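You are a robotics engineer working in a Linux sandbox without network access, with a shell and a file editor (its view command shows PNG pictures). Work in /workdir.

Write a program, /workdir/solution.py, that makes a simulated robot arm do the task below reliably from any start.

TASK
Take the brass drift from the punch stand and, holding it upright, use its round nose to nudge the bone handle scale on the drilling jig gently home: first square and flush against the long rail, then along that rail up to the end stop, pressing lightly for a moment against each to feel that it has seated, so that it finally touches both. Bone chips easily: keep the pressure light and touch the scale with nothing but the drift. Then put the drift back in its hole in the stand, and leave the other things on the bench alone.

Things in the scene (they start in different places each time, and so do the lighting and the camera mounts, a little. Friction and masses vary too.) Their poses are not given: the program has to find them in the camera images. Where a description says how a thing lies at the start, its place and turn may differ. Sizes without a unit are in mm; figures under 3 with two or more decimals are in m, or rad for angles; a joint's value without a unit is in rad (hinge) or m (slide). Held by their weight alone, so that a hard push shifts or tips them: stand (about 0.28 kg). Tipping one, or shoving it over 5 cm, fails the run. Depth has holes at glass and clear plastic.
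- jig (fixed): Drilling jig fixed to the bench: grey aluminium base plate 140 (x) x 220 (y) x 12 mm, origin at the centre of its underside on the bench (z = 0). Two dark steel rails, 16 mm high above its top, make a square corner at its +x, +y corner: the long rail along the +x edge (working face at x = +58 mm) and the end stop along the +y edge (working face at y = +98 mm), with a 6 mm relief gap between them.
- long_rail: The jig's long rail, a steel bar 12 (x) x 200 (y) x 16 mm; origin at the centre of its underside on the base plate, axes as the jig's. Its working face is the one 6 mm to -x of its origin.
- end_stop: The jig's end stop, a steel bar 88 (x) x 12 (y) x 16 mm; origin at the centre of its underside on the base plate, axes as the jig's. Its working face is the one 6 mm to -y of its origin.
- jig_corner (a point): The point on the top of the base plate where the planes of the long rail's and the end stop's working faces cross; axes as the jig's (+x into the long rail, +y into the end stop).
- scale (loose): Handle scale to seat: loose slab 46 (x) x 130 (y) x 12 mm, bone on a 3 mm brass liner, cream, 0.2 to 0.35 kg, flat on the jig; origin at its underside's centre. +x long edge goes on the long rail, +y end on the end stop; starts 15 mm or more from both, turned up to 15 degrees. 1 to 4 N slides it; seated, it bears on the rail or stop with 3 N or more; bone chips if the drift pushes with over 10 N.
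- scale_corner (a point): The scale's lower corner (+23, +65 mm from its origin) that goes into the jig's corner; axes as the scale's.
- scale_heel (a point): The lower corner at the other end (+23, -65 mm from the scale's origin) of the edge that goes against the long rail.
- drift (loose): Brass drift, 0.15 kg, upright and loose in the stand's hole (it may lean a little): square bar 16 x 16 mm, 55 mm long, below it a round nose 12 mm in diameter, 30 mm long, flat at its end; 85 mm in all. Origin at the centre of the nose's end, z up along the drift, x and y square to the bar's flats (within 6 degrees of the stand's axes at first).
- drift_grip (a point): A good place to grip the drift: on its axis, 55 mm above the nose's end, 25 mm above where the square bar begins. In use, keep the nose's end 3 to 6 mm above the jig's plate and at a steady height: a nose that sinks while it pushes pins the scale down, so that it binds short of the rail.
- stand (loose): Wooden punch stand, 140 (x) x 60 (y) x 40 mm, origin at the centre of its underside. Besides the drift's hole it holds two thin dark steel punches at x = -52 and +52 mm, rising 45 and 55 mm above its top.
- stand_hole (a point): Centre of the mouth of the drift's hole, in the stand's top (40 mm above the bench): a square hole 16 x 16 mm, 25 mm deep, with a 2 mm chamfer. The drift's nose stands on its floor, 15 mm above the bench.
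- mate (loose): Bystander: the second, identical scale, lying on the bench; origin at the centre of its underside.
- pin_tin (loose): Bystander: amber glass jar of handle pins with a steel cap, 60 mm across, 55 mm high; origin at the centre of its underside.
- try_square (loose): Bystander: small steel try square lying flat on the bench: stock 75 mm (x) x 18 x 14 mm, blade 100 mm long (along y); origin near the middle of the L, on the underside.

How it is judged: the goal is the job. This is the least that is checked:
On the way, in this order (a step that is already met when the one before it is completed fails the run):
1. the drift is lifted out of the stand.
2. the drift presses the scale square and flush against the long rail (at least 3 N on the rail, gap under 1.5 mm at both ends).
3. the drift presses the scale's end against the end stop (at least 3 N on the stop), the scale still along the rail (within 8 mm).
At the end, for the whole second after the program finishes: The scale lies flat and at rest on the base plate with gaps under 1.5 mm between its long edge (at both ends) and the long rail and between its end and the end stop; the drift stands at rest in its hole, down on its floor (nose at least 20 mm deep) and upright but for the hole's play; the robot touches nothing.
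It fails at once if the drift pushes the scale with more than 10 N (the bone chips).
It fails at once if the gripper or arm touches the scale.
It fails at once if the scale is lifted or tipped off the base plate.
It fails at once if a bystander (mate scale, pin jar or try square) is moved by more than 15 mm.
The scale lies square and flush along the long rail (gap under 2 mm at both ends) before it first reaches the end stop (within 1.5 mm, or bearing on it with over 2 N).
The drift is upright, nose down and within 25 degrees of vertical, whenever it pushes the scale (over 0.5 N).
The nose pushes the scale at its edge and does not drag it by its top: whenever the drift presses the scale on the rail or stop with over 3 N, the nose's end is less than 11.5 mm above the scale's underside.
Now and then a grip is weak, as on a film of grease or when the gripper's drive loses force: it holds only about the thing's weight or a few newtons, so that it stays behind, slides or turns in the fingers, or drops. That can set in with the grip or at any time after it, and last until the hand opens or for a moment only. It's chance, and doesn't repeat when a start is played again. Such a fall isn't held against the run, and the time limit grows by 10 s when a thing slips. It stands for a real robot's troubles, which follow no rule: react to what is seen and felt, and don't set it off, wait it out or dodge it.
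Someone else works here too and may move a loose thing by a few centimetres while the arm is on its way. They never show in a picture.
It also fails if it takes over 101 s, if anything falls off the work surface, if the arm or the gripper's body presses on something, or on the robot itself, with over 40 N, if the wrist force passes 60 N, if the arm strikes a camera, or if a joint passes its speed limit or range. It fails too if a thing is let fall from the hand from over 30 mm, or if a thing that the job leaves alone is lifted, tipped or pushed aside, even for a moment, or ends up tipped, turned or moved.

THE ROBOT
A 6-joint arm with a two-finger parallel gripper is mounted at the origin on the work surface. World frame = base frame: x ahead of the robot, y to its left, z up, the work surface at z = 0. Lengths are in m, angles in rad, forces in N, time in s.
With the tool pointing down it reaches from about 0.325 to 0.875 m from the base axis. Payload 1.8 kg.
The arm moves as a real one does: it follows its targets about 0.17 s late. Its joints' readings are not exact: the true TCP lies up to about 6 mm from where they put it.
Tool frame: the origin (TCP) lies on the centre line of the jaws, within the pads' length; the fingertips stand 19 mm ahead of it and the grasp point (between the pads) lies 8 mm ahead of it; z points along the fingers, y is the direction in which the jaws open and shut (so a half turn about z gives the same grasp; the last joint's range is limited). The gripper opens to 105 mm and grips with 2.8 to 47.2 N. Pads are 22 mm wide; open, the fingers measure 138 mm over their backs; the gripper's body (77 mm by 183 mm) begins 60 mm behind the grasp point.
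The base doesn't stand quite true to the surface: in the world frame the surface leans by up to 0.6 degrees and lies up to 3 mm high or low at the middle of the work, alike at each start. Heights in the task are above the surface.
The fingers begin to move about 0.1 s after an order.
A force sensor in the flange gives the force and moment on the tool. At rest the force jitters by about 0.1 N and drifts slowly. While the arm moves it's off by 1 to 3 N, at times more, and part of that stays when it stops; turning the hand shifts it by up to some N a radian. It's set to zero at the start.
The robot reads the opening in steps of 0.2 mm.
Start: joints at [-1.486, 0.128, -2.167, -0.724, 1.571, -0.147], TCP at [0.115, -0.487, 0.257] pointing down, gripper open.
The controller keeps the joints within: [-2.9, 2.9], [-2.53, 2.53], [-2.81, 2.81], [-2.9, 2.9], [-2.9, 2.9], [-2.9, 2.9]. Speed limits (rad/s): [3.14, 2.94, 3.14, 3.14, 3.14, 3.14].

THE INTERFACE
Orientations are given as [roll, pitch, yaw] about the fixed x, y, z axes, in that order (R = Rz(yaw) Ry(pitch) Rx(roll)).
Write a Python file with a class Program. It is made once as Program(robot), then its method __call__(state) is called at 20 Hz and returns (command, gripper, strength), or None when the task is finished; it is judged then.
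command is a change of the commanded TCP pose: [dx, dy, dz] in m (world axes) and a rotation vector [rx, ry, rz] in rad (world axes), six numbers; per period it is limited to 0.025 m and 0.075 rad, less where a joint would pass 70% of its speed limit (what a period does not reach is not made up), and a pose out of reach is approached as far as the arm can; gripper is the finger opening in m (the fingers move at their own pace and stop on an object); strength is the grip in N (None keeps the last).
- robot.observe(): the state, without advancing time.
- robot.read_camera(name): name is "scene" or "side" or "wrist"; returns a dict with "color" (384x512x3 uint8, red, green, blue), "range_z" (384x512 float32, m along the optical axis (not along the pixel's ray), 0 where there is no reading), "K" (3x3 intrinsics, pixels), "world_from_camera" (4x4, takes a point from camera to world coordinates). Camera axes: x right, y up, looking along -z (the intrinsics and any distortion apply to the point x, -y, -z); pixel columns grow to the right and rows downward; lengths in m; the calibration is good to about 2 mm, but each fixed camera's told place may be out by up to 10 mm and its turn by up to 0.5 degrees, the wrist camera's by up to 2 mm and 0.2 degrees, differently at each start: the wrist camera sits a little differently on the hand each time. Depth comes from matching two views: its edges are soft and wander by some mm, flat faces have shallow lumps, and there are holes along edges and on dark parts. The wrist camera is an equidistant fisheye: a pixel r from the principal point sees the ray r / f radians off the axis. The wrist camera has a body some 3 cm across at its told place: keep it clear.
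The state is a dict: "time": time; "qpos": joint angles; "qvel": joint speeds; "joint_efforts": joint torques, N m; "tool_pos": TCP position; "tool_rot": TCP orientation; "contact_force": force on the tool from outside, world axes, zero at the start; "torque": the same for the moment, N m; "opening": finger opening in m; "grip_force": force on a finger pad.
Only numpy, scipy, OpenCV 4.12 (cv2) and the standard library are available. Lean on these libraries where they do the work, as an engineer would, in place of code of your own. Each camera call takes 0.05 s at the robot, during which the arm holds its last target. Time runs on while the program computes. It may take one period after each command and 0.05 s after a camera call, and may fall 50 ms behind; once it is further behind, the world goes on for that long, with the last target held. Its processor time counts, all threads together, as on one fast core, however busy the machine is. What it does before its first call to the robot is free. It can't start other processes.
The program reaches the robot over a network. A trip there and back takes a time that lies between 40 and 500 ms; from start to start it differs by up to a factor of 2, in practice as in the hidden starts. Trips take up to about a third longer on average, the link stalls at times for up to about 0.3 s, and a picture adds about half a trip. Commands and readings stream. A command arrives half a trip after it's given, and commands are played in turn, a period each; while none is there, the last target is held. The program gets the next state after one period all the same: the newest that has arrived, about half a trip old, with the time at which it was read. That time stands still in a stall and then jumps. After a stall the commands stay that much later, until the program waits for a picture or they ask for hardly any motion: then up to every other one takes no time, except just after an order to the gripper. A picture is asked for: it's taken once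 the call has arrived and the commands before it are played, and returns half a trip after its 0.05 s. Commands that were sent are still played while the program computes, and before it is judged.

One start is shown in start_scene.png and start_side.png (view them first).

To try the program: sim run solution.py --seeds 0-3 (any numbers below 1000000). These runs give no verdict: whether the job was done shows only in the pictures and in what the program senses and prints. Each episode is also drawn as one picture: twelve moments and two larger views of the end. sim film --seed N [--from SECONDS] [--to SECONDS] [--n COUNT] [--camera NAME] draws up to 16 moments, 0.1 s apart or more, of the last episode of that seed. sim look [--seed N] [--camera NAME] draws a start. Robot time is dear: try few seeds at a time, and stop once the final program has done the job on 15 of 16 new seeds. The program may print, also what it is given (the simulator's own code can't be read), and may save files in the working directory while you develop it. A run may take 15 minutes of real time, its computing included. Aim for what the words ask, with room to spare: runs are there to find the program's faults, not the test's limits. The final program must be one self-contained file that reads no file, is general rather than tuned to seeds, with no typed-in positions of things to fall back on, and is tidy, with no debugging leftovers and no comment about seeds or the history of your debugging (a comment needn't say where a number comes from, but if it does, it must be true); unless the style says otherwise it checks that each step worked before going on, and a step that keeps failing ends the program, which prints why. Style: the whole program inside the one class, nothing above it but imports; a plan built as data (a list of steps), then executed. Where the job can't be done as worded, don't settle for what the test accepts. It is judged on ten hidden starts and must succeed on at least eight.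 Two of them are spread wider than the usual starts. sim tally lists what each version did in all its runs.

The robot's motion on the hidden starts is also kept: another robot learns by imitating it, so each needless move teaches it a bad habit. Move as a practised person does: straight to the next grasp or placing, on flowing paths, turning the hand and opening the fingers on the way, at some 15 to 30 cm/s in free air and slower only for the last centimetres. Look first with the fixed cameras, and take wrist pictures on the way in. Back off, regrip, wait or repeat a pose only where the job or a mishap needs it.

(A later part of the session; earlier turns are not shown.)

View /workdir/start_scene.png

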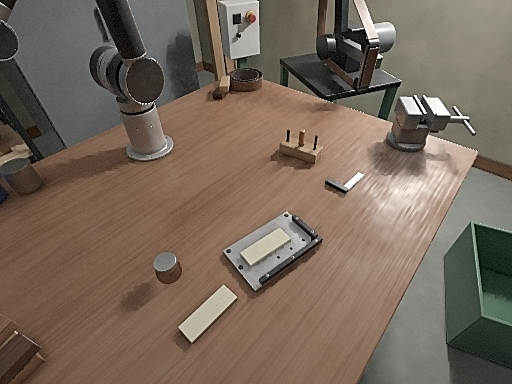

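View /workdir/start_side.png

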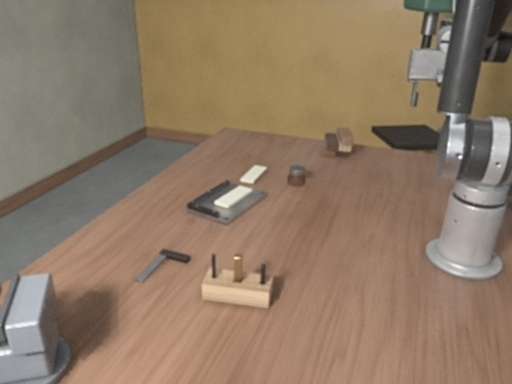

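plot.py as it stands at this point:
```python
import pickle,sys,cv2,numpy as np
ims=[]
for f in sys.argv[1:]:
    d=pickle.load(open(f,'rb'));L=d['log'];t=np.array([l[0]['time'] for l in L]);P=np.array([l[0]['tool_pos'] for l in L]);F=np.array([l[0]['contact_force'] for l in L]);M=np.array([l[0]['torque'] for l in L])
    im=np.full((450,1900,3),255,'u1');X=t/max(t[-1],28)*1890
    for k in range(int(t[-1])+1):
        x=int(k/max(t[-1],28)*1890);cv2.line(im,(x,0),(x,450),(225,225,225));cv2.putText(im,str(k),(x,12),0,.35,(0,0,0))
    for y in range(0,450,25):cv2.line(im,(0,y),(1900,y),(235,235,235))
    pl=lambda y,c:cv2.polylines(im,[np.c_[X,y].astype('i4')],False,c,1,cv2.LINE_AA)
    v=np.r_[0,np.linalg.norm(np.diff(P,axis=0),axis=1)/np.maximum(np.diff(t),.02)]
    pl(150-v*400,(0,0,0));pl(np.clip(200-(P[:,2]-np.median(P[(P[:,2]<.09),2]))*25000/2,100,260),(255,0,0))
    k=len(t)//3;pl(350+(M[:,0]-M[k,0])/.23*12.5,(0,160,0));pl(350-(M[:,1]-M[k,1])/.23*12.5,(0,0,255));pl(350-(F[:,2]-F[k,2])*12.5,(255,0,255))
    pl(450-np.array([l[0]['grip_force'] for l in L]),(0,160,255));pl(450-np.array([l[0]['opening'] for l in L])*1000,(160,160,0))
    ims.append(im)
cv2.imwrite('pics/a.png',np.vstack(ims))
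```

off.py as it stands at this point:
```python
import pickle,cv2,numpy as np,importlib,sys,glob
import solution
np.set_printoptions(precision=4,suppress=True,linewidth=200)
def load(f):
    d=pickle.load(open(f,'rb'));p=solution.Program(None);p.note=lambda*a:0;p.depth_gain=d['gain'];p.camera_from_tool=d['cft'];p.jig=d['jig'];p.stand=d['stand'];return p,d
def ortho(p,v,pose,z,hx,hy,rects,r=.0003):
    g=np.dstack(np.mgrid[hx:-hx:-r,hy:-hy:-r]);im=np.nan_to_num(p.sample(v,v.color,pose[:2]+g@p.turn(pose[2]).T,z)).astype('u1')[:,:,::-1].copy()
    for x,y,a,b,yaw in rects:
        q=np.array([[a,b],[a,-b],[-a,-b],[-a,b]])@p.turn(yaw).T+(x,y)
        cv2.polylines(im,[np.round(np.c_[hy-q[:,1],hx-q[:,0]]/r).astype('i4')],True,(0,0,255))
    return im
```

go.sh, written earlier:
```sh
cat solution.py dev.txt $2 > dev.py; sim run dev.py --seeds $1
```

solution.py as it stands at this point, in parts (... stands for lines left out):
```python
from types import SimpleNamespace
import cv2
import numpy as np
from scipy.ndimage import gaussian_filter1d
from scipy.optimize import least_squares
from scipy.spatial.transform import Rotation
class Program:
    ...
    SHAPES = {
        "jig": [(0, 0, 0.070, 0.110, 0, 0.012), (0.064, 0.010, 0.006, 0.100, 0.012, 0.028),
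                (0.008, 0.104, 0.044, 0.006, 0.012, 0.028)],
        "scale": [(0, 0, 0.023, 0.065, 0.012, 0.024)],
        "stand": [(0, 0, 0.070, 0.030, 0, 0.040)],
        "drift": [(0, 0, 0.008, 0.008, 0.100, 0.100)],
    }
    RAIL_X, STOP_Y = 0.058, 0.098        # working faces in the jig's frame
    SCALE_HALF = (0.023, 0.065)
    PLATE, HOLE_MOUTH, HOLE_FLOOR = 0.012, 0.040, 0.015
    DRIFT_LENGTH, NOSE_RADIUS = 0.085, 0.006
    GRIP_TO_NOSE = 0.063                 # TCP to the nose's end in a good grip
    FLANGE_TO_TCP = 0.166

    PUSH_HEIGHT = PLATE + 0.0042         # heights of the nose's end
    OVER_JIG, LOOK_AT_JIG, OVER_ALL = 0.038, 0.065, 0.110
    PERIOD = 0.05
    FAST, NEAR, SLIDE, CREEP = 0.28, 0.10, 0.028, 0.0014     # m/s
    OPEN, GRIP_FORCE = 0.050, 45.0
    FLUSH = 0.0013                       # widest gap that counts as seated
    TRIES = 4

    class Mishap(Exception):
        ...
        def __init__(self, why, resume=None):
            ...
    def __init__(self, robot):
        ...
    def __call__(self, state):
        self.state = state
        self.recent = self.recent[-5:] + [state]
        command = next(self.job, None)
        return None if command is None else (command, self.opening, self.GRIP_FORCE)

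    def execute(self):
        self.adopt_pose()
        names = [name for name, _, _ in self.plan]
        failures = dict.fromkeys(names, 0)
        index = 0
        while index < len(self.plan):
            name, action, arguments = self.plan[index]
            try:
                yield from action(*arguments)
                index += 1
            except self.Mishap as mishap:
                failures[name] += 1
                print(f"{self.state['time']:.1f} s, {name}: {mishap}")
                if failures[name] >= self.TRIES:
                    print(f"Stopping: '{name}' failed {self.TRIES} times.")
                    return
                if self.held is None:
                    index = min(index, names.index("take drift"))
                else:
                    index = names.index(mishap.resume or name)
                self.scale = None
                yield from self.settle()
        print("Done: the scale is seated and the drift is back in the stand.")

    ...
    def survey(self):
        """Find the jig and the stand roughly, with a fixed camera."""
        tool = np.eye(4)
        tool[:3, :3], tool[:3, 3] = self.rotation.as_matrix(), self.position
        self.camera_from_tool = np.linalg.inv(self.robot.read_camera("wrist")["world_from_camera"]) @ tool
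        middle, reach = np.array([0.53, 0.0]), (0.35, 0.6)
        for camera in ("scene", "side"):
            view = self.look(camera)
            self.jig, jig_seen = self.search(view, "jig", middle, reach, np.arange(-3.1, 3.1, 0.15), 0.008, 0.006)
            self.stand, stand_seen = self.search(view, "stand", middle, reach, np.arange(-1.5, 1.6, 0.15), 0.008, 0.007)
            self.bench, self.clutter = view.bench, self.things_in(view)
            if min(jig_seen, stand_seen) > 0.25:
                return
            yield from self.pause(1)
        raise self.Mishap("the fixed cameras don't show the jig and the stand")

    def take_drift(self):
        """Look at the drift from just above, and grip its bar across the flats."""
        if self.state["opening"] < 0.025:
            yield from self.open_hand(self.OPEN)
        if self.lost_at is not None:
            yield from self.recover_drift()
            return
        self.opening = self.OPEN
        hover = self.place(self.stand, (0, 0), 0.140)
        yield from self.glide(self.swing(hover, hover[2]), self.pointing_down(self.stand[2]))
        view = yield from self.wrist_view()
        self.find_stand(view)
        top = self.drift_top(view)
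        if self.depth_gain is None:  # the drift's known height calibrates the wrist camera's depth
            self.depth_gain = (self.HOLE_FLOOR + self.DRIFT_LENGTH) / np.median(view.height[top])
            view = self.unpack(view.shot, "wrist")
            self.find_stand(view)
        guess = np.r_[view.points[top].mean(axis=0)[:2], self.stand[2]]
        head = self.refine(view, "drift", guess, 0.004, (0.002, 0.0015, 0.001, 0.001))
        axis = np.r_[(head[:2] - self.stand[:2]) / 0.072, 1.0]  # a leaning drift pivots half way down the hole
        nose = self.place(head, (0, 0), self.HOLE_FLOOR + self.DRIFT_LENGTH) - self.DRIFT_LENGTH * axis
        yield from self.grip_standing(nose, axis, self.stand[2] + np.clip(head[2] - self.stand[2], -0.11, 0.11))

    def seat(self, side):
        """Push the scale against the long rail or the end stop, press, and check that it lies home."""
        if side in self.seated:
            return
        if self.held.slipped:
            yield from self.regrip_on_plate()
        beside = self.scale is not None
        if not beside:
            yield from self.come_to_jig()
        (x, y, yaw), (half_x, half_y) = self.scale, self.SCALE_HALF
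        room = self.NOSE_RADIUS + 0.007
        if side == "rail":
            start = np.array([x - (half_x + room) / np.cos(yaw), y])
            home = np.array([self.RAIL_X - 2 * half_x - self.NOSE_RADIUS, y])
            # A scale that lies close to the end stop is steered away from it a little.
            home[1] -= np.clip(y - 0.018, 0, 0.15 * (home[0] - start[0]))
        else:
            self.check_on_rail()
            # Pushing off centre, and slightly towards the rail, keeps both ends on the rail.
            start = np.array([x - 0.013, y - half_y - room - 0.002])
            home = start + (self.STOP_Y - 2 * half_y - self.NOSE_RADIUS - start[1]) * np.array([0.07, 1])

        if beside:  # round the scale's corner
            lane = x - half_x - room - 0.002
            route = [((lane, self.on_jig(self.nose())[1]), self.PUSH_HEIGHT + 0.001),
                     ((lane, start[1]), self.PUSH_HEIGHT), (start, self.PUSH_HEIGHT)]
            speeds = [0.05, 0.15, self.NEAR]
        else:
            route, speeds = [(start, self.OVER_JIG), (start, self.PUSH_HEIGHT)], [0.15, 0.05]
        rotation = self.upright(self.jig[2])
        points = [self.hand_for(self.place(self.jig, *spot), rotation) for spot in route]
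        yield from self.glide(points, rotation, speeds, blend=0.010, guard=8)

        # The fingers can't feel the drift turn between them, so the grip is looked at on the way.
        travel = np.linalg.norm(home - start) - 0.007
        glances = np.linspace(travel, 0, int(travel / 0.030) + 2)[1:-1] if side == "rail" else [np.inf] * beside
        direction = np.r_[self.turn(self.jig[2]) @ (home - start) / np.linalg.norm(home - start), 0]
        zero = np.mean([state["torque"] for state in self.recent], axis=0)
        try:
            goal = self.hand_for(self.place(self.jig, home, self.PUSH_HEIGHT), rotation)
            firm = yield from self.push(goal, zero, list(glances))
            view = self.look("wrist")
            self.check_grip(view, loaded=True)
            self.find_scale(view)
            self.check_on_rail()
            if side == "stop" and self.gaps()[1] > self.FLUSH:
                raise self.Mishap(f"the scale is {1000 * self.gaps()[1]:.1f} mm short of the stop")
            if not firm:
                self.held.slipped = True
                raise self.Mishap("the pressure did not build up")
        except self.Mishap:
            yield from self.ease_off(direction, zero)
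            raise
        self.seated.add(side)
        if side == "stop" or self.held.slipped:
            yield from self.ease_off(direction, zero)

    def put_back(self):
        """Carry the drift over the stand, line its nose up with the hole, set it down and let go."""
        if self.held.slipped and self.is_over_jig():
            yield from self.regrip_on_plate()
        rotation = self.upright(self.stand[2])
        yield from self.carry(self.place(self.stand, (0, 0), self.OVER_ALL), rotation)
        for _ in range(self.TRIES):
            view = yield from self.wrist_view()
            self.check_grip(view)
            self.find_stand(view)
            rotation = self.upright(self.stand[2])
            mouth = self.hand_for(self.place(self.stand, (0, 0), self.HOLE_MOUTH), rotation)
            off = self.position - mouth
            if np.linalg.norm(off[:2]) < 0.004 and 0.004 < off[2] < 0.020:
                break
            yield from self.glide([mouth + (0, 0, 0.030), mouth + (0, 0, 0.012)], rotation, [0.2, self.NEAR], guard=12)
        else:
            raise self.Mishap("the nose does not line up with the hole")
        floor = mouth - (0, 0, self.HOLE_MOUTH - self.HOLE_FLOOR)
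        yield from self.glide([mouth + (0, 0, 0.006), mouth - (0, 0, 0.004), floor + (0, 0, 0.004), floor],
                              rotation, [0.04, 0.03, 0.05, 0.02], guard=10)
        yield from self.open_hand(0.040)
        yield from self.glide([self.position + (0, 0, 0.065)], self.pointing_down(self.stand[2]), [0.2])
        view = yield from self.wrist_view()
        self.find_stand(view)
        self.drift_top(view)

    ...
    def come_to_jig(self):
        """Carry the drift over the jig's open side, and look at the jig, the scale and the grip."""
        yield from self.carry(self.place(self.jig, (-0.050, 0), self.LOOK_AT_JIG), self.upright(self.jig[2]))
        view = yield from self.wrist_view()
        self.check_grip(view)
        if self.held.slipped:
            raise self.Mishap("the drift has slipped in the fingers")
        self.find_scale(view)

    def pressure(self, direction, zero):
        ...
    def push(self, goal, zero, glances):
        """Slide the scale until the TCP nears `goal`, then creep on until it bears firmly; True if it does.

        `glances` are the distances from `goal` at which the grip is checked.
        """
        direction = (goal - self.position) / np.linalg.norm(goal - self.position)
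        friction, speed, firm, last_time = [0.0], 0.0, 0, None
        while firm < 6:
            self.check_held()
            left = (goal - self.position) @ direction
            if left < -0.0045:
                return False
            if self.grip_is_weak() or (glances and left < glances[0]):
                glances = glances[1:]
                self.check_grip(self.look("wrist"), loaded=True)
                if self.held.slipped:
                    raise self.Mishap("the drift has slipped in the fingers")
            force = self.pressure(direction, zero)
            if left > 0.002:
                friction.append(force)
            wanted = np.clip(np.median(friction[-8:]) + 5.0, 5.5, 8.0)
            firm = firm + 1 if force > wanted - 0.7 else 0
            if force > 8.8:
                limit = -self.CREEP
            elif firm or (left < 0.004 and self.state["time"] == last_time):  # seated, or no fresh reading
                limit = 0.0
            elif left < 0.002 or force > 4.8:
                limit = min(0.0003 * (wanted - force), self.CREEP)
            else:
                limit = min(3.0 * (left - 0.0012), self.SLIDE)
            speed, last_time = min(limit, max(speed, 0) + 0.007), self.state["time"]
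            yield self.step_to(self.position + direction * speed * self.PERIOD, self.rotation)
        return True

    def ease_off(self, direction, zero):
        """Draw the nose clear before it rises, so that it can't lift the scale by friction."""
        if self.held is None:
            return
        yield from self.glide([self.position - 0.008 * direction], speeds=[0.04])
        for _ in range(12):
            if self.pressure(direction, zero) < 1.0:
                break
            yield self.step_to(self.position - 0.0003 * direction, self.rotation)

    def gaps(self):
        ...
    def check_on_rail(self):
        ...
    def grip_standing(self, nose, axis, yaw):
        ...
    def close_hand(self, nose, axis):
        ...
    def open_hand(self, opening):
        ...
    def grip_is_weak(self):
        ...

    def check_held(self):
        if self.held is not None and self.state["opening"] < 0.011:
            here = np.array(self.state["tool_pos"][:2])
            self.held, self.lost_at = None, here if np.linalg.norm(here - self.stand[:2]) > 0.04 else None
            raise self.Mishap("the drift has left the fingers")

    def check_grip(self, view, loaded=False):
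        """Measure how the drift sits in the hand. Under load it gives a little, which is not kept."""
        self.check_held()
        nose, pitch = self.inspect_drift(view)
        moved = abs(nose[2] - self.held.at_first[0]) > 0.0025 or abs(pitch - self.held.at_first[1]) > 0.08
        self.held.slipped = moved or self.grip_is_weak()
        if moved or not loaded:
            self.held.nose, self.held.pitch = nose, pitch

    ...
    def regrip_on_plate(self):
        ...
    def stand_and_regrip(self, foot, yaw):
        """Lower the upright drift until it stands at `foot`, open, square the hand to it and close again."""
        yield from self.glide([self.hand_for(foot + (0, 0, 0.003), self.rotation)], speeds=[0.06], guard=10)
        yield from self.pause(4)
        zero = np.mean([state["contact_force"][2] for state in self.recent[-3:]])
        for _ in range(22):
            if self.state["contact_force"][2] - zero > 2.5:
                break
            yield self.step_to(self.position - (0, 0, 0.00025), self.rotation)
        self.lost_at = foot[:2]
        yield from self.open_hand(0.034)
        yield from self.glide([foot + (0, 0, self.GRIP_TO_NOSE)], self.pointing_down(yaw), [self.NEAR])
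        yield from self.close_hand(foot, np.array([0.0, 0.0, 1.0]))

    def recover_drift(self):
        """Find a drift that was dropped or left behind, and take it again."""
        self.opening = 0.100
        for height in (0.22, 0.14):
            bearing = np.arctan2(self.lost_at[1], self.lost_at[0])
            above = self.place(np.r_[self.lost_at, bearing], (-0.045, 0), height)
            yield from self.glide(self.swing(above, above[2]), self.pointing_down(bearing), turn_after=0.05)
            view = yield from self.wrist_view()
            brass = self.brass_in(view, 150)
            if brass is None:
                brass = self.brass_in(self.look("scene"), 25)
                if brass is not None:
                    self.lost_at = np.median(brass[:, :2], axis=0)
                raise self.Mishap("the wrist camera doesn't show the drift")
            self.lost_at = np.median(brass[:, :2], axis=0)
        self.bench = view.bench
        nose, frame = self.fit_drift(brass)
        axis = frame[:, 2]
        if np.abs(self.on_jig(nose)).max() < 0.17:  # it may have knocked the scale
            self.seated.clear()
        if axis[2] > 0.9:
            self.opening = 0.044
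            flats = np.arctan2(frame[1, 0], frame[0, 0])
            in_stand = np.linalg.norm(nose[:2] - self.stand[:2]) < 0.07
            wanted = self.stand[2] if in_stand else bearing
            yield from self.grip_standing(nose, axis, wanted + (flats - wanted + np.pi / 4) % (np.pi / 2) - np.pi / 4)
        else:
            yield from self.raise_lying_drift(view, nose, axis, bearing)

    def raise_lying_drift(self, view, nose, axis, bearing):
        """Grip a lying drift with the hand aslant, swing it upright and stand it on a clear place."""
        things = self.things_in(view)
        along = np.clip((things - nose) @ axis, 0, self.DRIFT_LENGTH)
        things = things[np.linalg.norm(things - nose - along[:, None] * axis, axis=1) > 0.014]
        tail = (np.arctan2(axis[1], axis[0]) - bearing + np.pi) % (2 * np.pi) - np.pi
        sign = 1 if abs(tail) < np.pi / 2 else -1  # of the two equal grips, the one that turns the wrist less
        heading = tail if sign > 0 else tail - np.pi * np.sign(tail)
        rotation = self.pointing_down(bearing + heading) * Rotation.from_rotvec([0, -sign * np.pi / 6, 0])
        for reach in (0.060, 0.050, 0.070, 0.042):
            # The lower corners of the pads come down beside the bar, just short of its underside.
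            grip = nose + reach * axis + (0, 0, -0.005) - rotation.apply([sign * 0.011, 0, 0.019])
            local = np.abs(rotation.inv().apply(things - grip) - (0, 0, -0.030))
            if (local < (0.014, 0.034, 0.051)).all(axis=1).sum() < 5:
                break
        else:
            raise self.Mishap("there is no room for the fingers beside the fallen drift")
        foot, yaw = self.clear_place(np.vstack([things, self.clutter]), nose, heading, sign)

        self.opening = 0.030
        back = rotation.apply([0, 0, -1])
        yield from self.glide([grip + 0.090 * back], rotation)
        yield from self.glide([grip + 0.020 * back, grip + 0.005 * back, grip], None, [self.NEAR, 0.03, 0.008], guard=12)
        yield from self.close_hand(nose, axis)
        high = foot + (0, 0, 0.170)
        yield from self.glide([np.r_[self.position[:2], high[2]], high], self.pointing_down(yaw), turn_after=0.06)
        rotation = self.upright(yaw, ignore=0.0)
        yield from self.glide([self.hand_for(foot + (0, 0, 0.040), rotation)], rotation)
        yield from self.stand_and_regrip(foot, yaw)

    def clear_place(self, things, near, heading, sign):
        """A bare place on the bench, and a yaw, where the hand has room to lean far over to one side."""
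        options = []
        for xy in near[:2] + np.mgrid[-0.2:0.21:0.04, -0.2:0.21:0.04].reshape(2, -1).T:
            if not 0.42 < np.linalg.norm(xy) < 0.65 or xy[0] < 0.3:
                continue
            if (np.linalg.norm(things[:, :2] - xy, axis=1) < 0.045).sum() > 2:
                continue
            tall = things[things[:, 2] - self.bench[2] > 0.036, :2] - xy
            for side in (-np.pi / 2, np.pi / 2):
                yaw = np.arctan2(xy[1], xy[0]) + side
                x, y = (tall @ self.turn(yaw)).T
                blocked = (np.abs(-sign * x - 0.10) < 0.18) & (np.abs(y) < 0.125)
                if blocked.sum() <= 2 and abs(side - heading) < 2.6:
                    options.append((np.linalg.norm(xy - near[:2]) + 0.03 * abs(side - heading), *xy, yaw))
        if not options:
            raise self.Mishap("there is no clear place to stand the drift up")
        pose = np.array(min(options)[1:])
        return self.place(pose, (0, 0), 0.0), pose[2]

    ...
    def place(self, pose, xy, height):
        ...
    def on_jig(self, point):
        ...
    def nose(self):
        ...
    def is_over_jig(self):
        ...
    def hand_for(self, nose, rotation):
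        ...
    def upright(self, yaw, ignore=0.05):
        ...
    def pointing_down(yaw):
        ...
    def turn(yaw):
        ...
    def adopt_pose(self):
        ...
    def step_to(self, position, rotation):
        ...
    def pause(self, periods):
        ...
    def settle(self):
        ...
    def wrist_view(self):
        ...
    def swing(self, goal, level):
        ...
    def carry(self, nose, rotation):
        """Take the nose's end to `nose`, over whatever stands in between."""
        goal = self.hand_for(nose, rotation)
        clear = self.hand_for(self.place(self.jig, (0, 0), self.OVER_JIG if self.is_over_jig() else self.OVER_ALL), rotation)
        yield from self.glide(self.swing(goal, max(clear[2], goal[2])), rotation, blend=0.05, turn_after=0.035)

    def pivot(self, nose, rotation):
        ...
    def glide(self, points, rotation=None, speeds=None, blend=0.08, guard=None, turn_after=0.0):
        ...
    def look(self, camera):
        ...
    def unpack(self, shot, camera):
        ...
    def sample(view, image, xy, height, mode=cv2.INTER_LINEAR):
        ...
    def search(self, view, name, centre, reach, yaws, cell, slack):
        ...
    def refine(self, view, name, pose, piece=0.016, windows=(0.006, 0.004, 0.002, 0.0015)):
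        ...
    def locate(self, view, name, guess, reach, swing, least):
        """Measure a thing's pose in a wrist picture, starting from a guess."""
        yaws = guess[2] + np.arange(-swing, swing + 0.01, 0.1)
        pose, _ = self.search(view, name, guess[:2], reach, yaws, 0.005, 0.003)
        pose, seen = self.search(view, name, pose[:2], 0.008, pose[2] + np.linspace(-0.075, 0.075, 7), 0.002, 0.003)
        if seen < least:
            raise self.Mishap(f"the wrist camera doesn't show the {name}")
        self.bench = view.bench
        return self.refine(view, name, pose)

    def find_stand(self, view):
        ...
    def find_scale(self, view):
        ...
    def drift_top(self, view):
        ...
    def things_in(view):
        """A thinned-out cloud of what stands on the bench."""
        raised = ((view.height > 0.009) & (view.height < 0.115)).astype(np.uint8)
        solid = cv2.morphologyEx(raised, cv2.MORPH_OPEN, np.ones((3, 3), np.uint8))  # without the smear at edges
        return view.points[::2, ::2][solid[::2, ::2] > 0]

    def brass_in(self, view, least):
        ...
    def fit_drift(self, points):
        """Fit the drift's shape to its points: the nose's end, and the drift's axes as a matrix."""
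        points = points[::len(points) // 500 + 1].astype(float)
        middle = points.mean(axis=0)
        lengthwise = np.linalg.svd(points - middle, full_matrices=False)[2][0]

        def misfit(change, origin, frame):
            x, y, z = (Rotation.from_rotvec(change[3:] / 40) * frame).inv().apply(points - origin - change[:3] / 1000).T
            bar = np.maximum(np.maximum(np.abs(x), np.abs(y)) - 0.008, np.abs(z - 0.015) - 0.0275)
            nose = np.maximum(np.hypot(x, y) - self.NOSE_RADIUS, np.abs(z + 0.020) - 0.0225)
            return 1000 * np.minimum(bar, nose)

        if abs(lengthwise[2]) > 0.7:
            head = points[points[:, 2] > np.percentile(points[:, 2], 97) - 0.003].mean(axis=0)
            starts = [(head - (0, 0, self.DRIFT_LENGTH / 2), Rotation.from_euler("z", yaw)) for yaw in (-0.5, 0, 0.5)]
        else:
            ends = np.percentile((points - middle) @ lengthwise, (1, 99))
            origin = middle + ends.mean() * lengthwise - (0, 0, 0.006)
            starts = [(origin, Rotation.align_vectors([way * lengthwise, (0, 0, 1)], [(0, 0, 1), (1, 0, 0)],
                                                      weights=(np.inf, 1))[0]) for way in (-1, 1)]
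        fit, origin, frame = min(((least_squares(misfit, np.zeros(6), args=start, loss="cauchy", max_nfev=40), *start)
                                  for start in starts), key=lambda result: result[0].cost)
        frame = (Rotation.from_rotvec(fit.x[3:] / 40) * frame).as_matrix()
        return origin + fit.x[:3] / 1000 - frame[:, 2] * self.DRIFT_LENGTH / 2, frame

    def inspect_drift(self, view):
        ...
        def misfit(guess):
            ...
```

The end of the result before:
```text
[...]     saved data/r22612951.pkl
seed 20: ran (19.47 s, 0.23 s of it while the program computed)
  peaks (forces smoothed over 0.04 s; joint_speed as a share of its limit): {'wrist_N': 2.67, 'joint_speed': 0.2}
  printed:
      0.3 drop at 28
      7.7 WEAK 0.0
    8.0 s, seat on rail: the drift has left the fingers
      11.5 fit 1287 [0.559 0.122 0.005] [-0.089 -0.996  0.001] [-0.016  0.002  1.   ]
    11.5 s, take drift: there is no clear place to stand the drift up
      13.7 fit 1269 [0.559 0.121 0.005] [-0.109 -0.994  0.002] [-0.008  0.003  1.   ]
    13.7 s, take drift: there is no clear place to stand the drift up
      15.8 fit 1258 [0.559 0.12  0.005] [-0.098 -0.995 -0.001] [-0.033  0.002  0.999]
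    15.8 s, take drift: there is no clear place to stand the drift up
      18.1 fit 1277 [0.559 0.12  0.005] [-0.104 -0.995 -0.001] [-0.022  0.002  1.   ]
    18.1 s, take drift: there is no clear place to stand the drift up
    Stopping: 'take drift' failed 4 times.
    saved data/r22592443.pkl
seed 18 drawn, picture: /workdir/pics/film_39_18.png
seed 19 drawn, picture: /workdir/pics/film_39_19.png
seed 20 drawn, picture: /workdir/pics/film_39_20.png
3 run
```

```bash
cd /workdir; sim film --seed 19 --from 10 --to 25 --n 16 --camera scene; python3 plot.py data/r22613509.pkl data/r22612951.pkl
```

View /workdir/pics/part_1_19.png

View /workdir/pics/a.png

```text
picture: /workdir/pics/part_1_19.png
```

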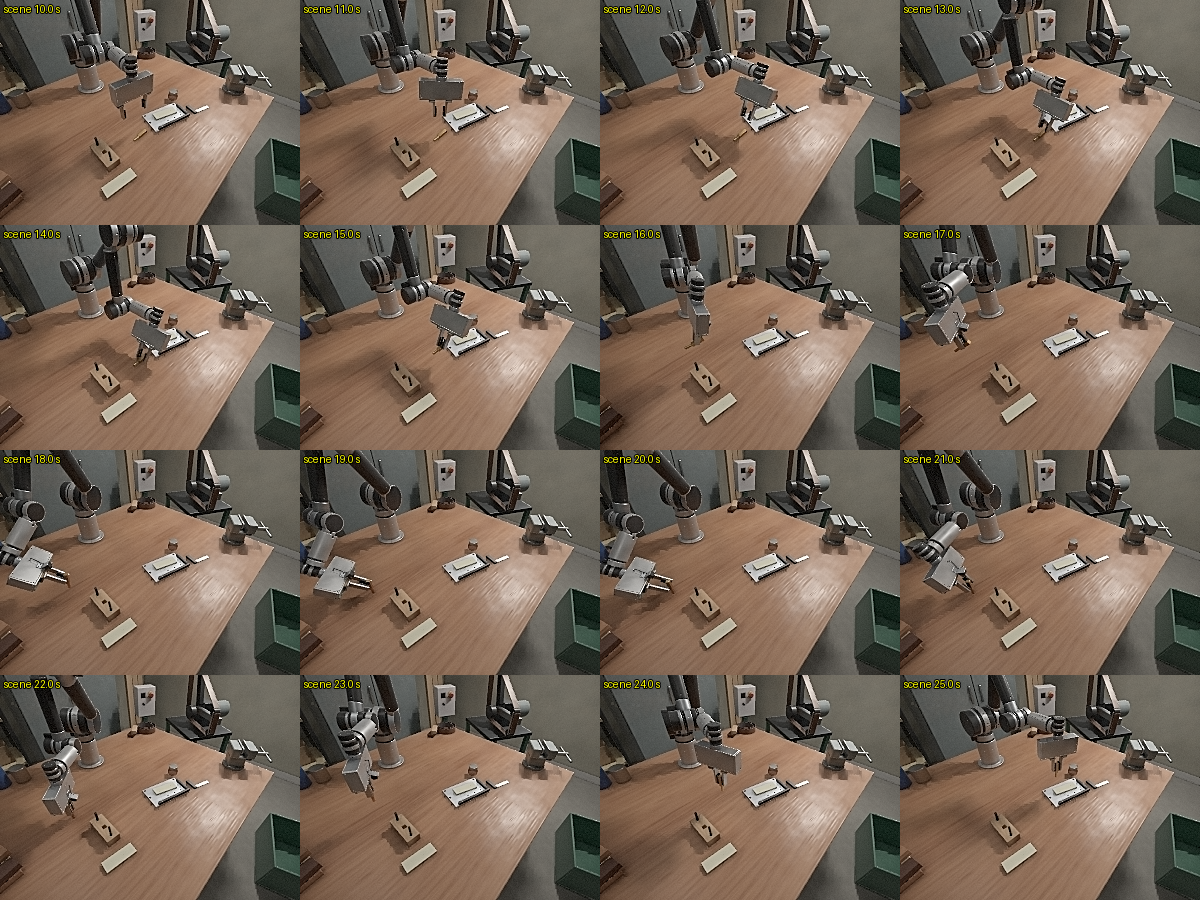

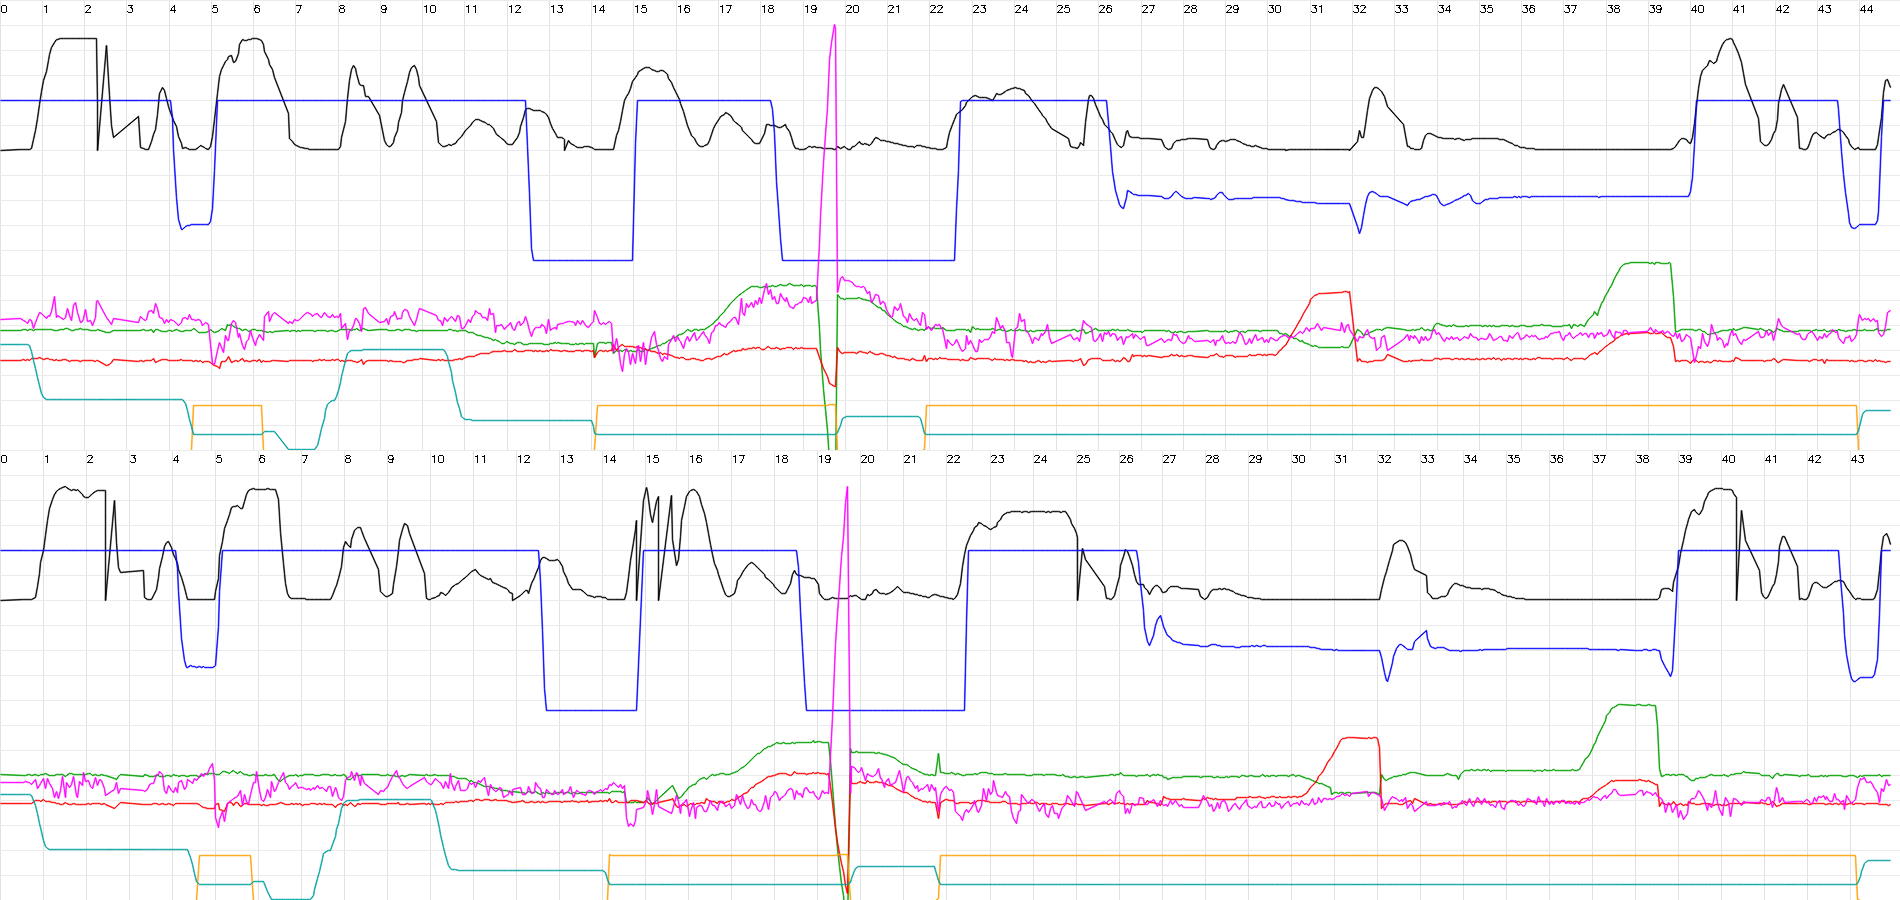

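```bash
cd /workdir; python3 - <<'E'
s=open('solution.py').read()
def rep(a,b):
    global s
    assert s.count(a)==1,(a,s.count(a)); s=s.replace(a,b)
rep('''        """A thinned-out cloud of what stands on the bench."""''','''        """A thinned-out cloud of what stands on the bench, as rows of (x, y, z, height)."""''')
rep("return view.points[::2, ::2][solid[::2, ::2] > 0]","return np.dstack([view.points[::2, ::2], view.height[::2, ::2]])[solid[::2, ::2] > 0]")
rep("(things - nose) @ axis","(things[:, :3] - nose) @ axis")
rep("np.linalg.norm(things - nose - along","np.linalg.norm(things[:, :3] - nose - along")
rep("apply(things - grip)","apply(things[:, :3] - grip)")
rep("(local < (0.014, 0.034, 0.051)).all(axis=1).sum() < 5","(local < (0.012, 0.033, 0.049)).all(axis=1).sum() < 6")
rep("things[things[:, 2] - self.bench[2] > 0.036, :2] - xy","things[things[:, 3] > 0.036, :2] - xy")
rep('''        for xy in near[:2] + np.mgrid[-0.2:0.21:0.04, -0.2:0.21:0.04].reshape(2, -1).T:
            if not 0.42 < np.linalg.norm(xy) < 0.65 or xy[0] < 0.3:
''','''        for xy in np.mgrid[0.32:0.7:0.03, -0.36:0.37:0.03].reshape(2, -1).T:
            if not 0.39 < np.linalg.norm(xy) < 0.68:
''')
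rep("for _ in range(22):","for _ in range(36):");rep("0, 0, 0.00025","0, 0, 0.00015")
rep("self.recent[-5:] + [state]","self.recent[-9:] + [state]")
rep('zero = np.mean([state["torque"] for state in self.recent], axis=0)','zero = np.median([state["torque"] for state in self.recent], axis=0)')
rep("if left > 0.002:","if left > 0.0025:");rep("elif left < 0.002 or","elif left < 0.0025 or");rep("left - 0.0012","left - 0.002")
rep('''                if self.held is None:
                    index = min(index, names.index("take drift"))
                else:
                    index = names.index(mishap.resume or name)
''','''                index = names.index(mishap.resume or name)
                if self.held is None:
                    index = min(index, names.index("take drift"))
''')
a=s.index('        tool = np.eye(4)\n');b=s.index("    def take_drift")
s=s[:a]+'''        if self.camera_from_tool is None:
            tool = np.eye(4)
            tool[:3, :3], tool[:3, 3] = self.rotation.as_matrix(), self.position
            self.camera_from_tool = np.linalg.inv(self.robot.read_camera("wrist")["world_from_camera"]) @ tool
        wanted = {"jig": (np.arange(-3.1, 3.1, 0.15), 0.006), "stand": (np.arange(-1.5, 1.6, 0.15), 0.007)}
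        found, clutter = {}, []
        for camera in ("scene", "side"):
            view = self.look(camera)
            clutter.append(self.things_in(view))
            for name in wanted.keys() - found.keys():
                yaws, slack = wanted[name]
                pose, seen = self.search(view, name, np.array([0.53, 0.0]), (0.35, 0.6), yaws, 0.008, slack)
                if seen > 0.3:
                    found[name] = pose
            if len(found) == len(wanted):
                self.jig, self.stand = found["jig"], found["stand"]
                self.bench, self.clutter = view.bench, np.vstack(clutter)
                return
            yield from self.pause(1)
        raise self.Mishap("the fixed cameras don't show the jig and the stand")

'''+s[b:]
open('solution.py','w').write(s)
E
python3 - <<'E'
from off import *
import os
fs=sorted(glob.glob('data/cap*.pkl'));p=solution.Program(None)
for f in fs:
    d=pickle.load(open(f,'rb'));o=[]
    for cam in('scene','side'):
        v=p.unpack(d[cam],cam)
        for name,yaws,sl in(("jig",np.arange(-3.1,3.1,.15),.006),("stand",np.arange(-1.5,1.6,.15),.007)):
            pose,seen=p.search(v,name,np.array([.53,0]),(.35,.6),yaws,.008,sl)
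            h=v.height.copy();v.height[np.linalg.norm(v.points[...,:2]-pose[:2],axis=2)<(.14 if name=='jig' else .1)]=0
            p2,s2=p.search(v,name,np.array([.53,0]),(.35,.6),yaws,.008,sl);v.height=h
            o+=[pose.round(2),'%.2f/%.2f'%(seen,s2)]
    print(*o)
E
cat > drop2.txt <<'E'
    V=0
_Q=Program
class Program(_Q):
    n=0;k=None
    def __call__(s,st):
        r=super().__call__(st)
        if r is None: return r
        if s.k is None and s.jig is not None: s.k=int(abs(s.stand[1])*125)%2; s.note('kind',s.k)
        if s.n or (s.held is not None and ((s.k==0 and s.scale is not None) or (s.k==1 and len(s.seated)==2 and s.nose()[2]>.075))): s.n+=1
        if 0<s.n<7: return r[0],.019,r[2]
        return r
E
sh go.sh 20 drop.txt | grep -v -e 'stand moved' -e hand; sh go.sh 21-24 drop2.txt
```

```text
[0.47 0.03 0.2 ] 0.46/0.00 [ 0.55 -0.29 -0.  ] 0.47/0.07 [0.47 0.05 0.35] 0.42/0.05 [ 0.54 -0.28  0.15] 0.62/0.23
[ 0.58  0.07 -0.25] 0.49/0.00 [ 0.55  0.26 -0.45] 0.64/0.04 [ 0.57  0.08 -0.25] 0.39/0.00 [ 0.55  0.28 -0.45] 0.67/0.29
[ 0.63  0.01 -0.1 ] 0.48/0.00 [ 0.45  0.23 -0.15] 0.60/0.04 [ 0.64  0.02 -0.1 ] 0.36/0.01 [ 0.45  0.25 -0.15] 0.72/0.32
[0.61 0.02 0.05] 0.50/0.00 [ 0.39  0.31 -0.  ] 0.67/0.03 [0.61 0.05 0.05] 0.44/0.00 [ 0.39  0.34 -0.  ] 0.69/0.28
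[ 0.56  0.01 -0.25] 0.46/0.00 [ 0.55  0.33 -0.3 ] 0.72/0.02 [ 0.58  0.03 -0.25] 0.36/0.00 [ 0.55  0.35 -0.3 ] 0.61/0.26
[ 0.59  0.04 -0.25] 0.46/0.00 [ 0.52 -0.34 -0.  ] 0.55/0.02 [ 0.59  0.05 -0.25] 0.45/0.00 [ 0.52 -0.33 -0.15] 0.53/0.32
[ 0.46  0.11 -0.1 ] 0.45/0.00 [ 0.54 -0.35 -0.15] 0.56/0.03 [ 0.47  0.13 -0.1 ] 0.43/0.00 [ 0.55 -0.34 -0.15] 0.31/0.31
[ 0.57 -0.02  0.2 ] 0.49/0.00 [ 0.42  0.17 -0.15] 0.67/0.06 [ 0.55 -0.01  0.2 ] 0.34/0.00 [ 0.4   0.18 -0.15] 0.71/0.32
[ 0.53 -0.05  0.2 ] 0.50/0.00 [ 0.5   0.22 -0.3 ] 0.62/0.03 [ 0.53 -0.03  0.2 ] 0.40/0.00 [ 0.51  0.24 -0.3 ] 0.65/0.25
[ 0.53  0.08 -0.1 ] 0.48/0.00 [0.43 0.31 0.3 ] 0.66/0.02 [0.52 0.1  0.05] 0.40/0.00 [0.42 0.34 0.3 ] 0.74/0.25
seed 20: ran (48.7 s, 0.53 s of it while the program computed)
  peaks (forces smoothed over 0.04 s; joint_speed as a share of its limit): {'wrist_N': 7.5, 'joint_speed': 0.42}
  printed:
      0.3 drop at 28
      7.7 WEAK 7.2883
    8.1 s, seat on rail: the drift has left the fingers
      11.5 fit 1336 [0.571 0.12  0.005] [-0.21  -0.978 -0.001] [-0.003 -0.001  1.   ]
      26.9 scale [ -8.992 -23.915  71.524] gaps [48.696 56.915] nose h 58.2117
      32.5 press True left 0.4673 F 5.5577 max 5.5577 fric 0.1916
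      32.7 scale [ 34.955 -21.197   0.717] gaps [ 0.091 54.197] nose h 4.2791
      40.2 press True left -1.4241 F 5.4495 max 5.5054 fric 0.1263
      40.4 scale [34.528 33.063  3.804] gaps [ 0.719 -0.063] nose h 5.134
    Done: the scale is seated and the drift is back in the stand.
    saved data/r22701981.pkl
seed 20 drawn, picture: /workdir/pics/film_40_20.png
1 run
seed 21: stopped at 14.95 s: the force at the wrist passed 60 N (14.95 s, 0.3 s of it while the program computed)
  peaks (forces smoothed over 0.04 s; joint_speed as a share of its limit): {'wrist_N': 60.57, 'joint_speed': 0.22}
  printed:
      0.4 kind 0
      8.1 WEAK 13.9781
      8.5 hand [-0.512  0.2   67.29 ] -0.001 0.0647 44.9999
    8.5 s, seat on rail: the drift has slipped in the fingers
      9.1 hand [-0.895  0.4   67.339] -0.0071 0.0647 45.0
      9.1 scale [  -4.947    5.142 -193.409] gaps [52.869 27.858] nose h 51.5665
      10.3 hand [-0.738  0.4   67.358] -0.0055 0.0647 44.9999
      14.2 scale [  -5.333    5.107 -194.507] gaps [53.33  27.893] nose h 51.353
      14.6 WEAK 0.0
seed 22: stopped at 7.27 s: the force at the wrist passed 60 N (7.27 s, 0.21 s of it while the program computed)
  peaks (forces smoothed over 0.04 s; joint_speed as a share of its limit): {'wrist_N': 60.33, 'joint_speed': 0.2}
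  printed:
      0.3 kind 0
      6.4 scale [-16.522  -3.078 137.042] gaps [60.618 36.078] nose h 61.2107
      6.7 WEAK 15.7158
seed 23: ran (63.8 s, 0.88 s of it while the program computed)
  peaks (forces smoothed over 0.04 s; joint_speed as a share of its limit): {'wrist_N': 5.99, 'joint_speed': 0.36}
  printed:
      0.5 kind 1
      7.0 scale [ -12.782  -28.475 -303.603] gaps [68.267 61.475] nose h 63.4443
      14.8 press True left -1.9413 F 5.5486 max 5.558 fric 0.4863
      15.1 scale [ 35.189 -33.238  -4.623] gaps [ 0.112 66.238] nose h 4.375
      23.1 press True left -1.0558 F 5.8344 max 5.8344 fric 0.4238
      23.4 scale [34.716 33.142  1.153] gaps [ 0.359 -0.142] nose h 5.009
      24.8 WEAK 0.0
    25.1 s, put drift back: the drift has left the fingers
      29.0 fit 1502 [ 0.492 -0.123  0.005] [ 0.109 -0.994 -0.004] [-0.03  -0.008  1.   ]
      44.9 scale [35.265 32.723 -0.467] gaps [-0.235  0.277] nose h 60.7646
      49.5 press True left -0.654 F 5.8736 max 5.8736 fric 0.0556
      49.8 scale [34.909 32.944  2.976] gaps [0.285 0.056] nose h 4.608
      55.8 press True left -1.7782 F 6.0471 max 6.06 fric 0.0248
      56.1 scale [34.812 33.006 -1.853] gaps [ 0.308 -0.006] nose h 4.9124
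    Done: the scale is seated and the drift is back in the stand.
    saved data/r22740743.pkl
seed 24: ran (55.61 s, 0.85 s of it while the program computed)
  peaks (forces smoothed over 0.04 s; joint_speed as a share of its limit): {'wrist_N': 6.03, 'joint_speed': 0.59}
  printed:
      0.3 kind 1
      8.2 scale [ -9.171  -2.778 -53.16 ] gaps [47.657 35.778] nose h 59.3825
      14.3 press True left -0.384 F 5.4753 max 5.5171 fric 0.4278
      14.5 scale [34.795 -2.575 -1.257] gaps [ 0.287 35.575] nose h 4.5902
      21.6 press True left -1.4866 F 5.5269 max 5.5944 fric 0.3596
      21.8 scale [34.447 32.789 -1.681] gaps [0.662 0.211] nose h 5.1678
      23.1 WEAK 6.5353
    23.4 s, put drift back: the drift has left the fingers
      26.9 fit 509 [ 0.481 -0.123  0.088] [ 0.987  0.138 -0.083] [0.076 0.053 0.996]
    30.2 s, take drift: the fingers did not close on the drift's bar
      33.5 fit 525 [ 0.516 -0.117  0.008] [ 0.036 -0.019  0.999] [ 0.982 -0.186 -0.039]
      36.1 scale [34.962 32.577 -1.369] gaps [0.127 0.423] nose h 54.861
      41.0 press True left -1.0555 F 5.6532 max 5.6532 fric 0.0679
      41.2 scale [34.743 32.842  2.083] gaps [0.392 0.158] nose h 4.9775
      47.5 press True left -2.1091 F 5.6643 max 5.6643 fric -0.086
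      47.7 scale [34.743 32.752  3.542] gaps [0.488 0.248] nose h 5.2326
    Done: the scale is seated and the drift is back in the stand.
    saved data/r22735778.pkl
seed 21 drawn, picture: /workdir/pics/film_44_21.png
seed 22 drawn, picture: /workdir/pics/film_44_22.png
seed 23 drawn, picture: /workdir/pics/film_44_23.png
seed 24 drawn, picture: /workdir/pics/film_44_24.png
4 run
```

```bash
cd /workdir; python3 - <<'E'
s=open('solution.py').read()
def rep(a,b):
    global s
    assert s.count(a)==1,(a,s.count(a)); s=s.replace(a,b)
rep('''    PUSH_HEIGHT = PLATE + 0.0042         # heights of the nose's end
    OVER_JIG, LOOK_AT_JIG, OVER_ALL = 0.038, 0.065, 0.110
''','''    PUSH_HEIGHT = PLATE + 0.0042         # heights of the nose's end
    OVER_JIG, OVER_ALL = 0.045, 0.110
''')
rep("self.LOOK_AT_JIG","self.OVER_JIG")
rep("[(start, self.OVER_JIG), (start","[(start, self.OVER_JIG - 0.007), (start")
rep('''        self.check_grip(view)
        if self.held.slipped:
            raise self.Mishap("the drift has slipped in the fingers")
        self.find_scale(view)
''','''        self.check_grip(view, slide=0.007)  # a small slide on the way is simply allowed for
        if self.held.slipped:
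            raise self.Mishap("the drift has slipped in the fingers")
        self.held.at_first = self.held.nose[2], self.held.pitch
        self.find_scale(view)
''')
rep("def check_grip(self, view, loaded=False):","def check_grip(self, view, loaded=False, slide=0.0025):")
rep("at_first[0]) > 0.0025","at_first[0]) > slide")
rep('for camera in ("scene", "side"):','for camera, least in (("scene", 0.2), ("side", 0.33)):');rep("seen > 0.3:","seen > least:")
rep('''show the {name}")''','''show the {name}", None if self.held else "survey")''')
rep("if abs(lengthwise[2]) > 0.7:","if np.percentile(points[:, 2], 97) - self.place(middle, (0, 0), 0.0)[2] > 0.072:  # standing")
rep("(-0.045, 0), height","(-0.025, 0), height")
rep('''        if np.abs(self.on_jig(nose)).max() < 0.17:  # it may have knocked the scale
            self.seated.clear()
''','''        if self.seated and np.abs(self.on_jig(nose)).max() < 0.17 and not self.still_seated(view):
            self.seated.clear()
''')
rep('''    def raise_lying_drift''','''    def still_seated(self, view):
        """Whether the scale shows where it was pressed; a falling drift may have knocked it."""
        try:
            self.find_scale(view)
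        except self.Mishap:
            return False
        gaps, self.scale = dict(zip(("rail", "stop"), self.gaps())), None
        return all(gaps[side] < self.FLUSH for side in self.seated)

    def raise_lying_drift''')
rep('''        self.seated.add(side)
''','''        self.seated.add(side)
        print(f"Seated on the {side} with {self.pressure(direction, zero):.1f} N; "
              "gaps: rail {:.1f} mm, stop {:.1f} mm".format(*1000 * np.array(self.gaps())))
''')
open('solution.py','w').write(s)
E
sh go.sh 21-22 drop2.txt; sh go.sh 24 drop2.txt
```

```text
seed 21: stopped at 9.51 s: the force at the wrist passed 60 N (9.51 s, 0.19 s of it while the program computed)
  peaks (forces smoothed over 0.04 s; joint_speed as a share of its limit): {'wrist_N': 60.17, 'joint_speed': 0.2}
  printed:
      0.4 kind 0
      8.6 scale [  -4.984    5.172 -194.571] gaps [52.985 27.828] nose h 40.9699
      8.9 WEAK 0.0
seed 22: ran (34.88 s, 0.53 s of it while the program computed)
  peaks (forces smoothed over 0.04 s; joint_speed as a share of its limit): {'wrist_N': 46.98, 'joint_speed': 0.2}
  printed:
      0.3 kind 0
      6.5 scale [-16.634  -3.004 136.024] gaps [60.661 36.004] nose h 46.0341
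      6.8 WEAK 0.0
    7.6 s, seat on rail: the hand met something in its way
      8.6 hand [-2.066  0.4   81.567] 0.0195 0.0642 44.9655
    8.6 s, seat on rail: the drift has slipped in the fingers
      9.2 hand [-1.033  0.2   81.521] 0.0343 0.0642 44.9654
      9.2 scale [-16.485  -2.924 135.744] gaps [60.492 35.924] nose h 15.9278
      9.8 hand [-2.502  0.2   81.48 ] 0.0157 0.0642 44.9654
      13.8 scale [-16.644  -3.024 137.44 ] gaps [60.766 36.024] nose h 26.0351
      20.5 press True left -0.9241 F 5.5623 max 5.5623 fric 0.4063
      20.7 scale [34.964 -1.483 -2.742] gaps [ 0.214 34.483] nose h 4.6569
    Seated on the rail with 5.6 N; gaps: rail 0.2 mm, stop 34.5 mm
      27.3 press True left -0.8613 F 5.4549 max 5.4549 fric 0.3327
      27.5 scale [34.156 32.658 -1.638] gaps [0.95  0.342] nose h 5.124
    Seated on the stop with 5.4 N; gaps: rail 1.0 mm, stop 0.3 mm
    Done: the scale is seated and the drift is back in the stand.
    saved data/r22798205.pkl
seed 21 drawn, picture: /workdir/pics/film_46_21.png
seed 22 drawn, picture: /workdir/pics/film_46_22.png
2 run
seed 24: ran (27.99 s, 0.41 s of it while the program computed)
  peaks (forces smoothed over 0.04 s; joint_speed as a share of its limit): {'wrist_N': 5.87, 'joint_speed': 0.23}
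  printed:
      0.3 kind 1
      8.2 scale [ -9.23   -2.856 -54.461] gaps [47.803 35.856] nose h 40.0131
      13.9 press True left -0.0655 F 5.6115 max 5.6115 fric 0.4226
      14.1 scale [34.77  -2.527 -1.508] gaps [ 0.328 35.527] nose h 4.6044
    Seated on the rail with 5.5 N; gaps: rail 0.3 mm, stop 35.5 mm
      21.1 press True left -1.557 F 5.4106 max 5.4106 fric 0.2965
      21.5 scale [34.338 32.86  -1.648] gaps [0.769 0.14 ] nose h 5.1639
    Seated on the stop with 5.3 N; gaps: rail 0.8 mm, stop 0.1 mm
      22.7 WEAK 0.0
    23.1 s, put drift back: the drift has left the fingers
      26.5 fit 488 [ 0.515 -0.119  0.007] [0.024 0.027 0.999] [ 0.998 -0.062 -0.022]
    Traceback (most recent call last):
      File "/workdir/dev.py", line 886, in __call__
        try: r=super().__call__(s.tamper(st))
               ~~~~~~~~~~~~~~~~^^^^^^^^^^^^^^
      File "/workdir/dev.py", line 71, in __call__
        command = next(self.job, None)
      File "/workdir/dev.py", line 82, in execute
        yield from action(*arguments)
      File "/workdir/dev.py", line 127, in take_drift
        yield from self.recover_drift()
      File "/workdir/dev.py", line 415, in recover_drift
        if self.seated and np.abs(self.on_jig(nose)).max() < 0.17 and not self.still_seated(view):
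                                                                          ~~~~~~~~~~~~~~~~~^^^^^^
      File "/workdir/dev.py", line 429, in still_seated
        self.find_scale(view)
        ~~~~~~~~~~~~~~~^^^^^^
      File "/workdir/dev.py", line 869, in find_scale
        super().find_scale(v); n=(v.pose@s.camera_from_tool@np.r_[s.held.nose,1])[:3]
                                                                  ^^^^^^^^^^^
    AttributeError: 'NoneType' object has no attribute 'nose'
    
    saved data/r22814174.pkl
seed 24 drawn, picture: /workdir/pics/film_47_24.png
1 run
```

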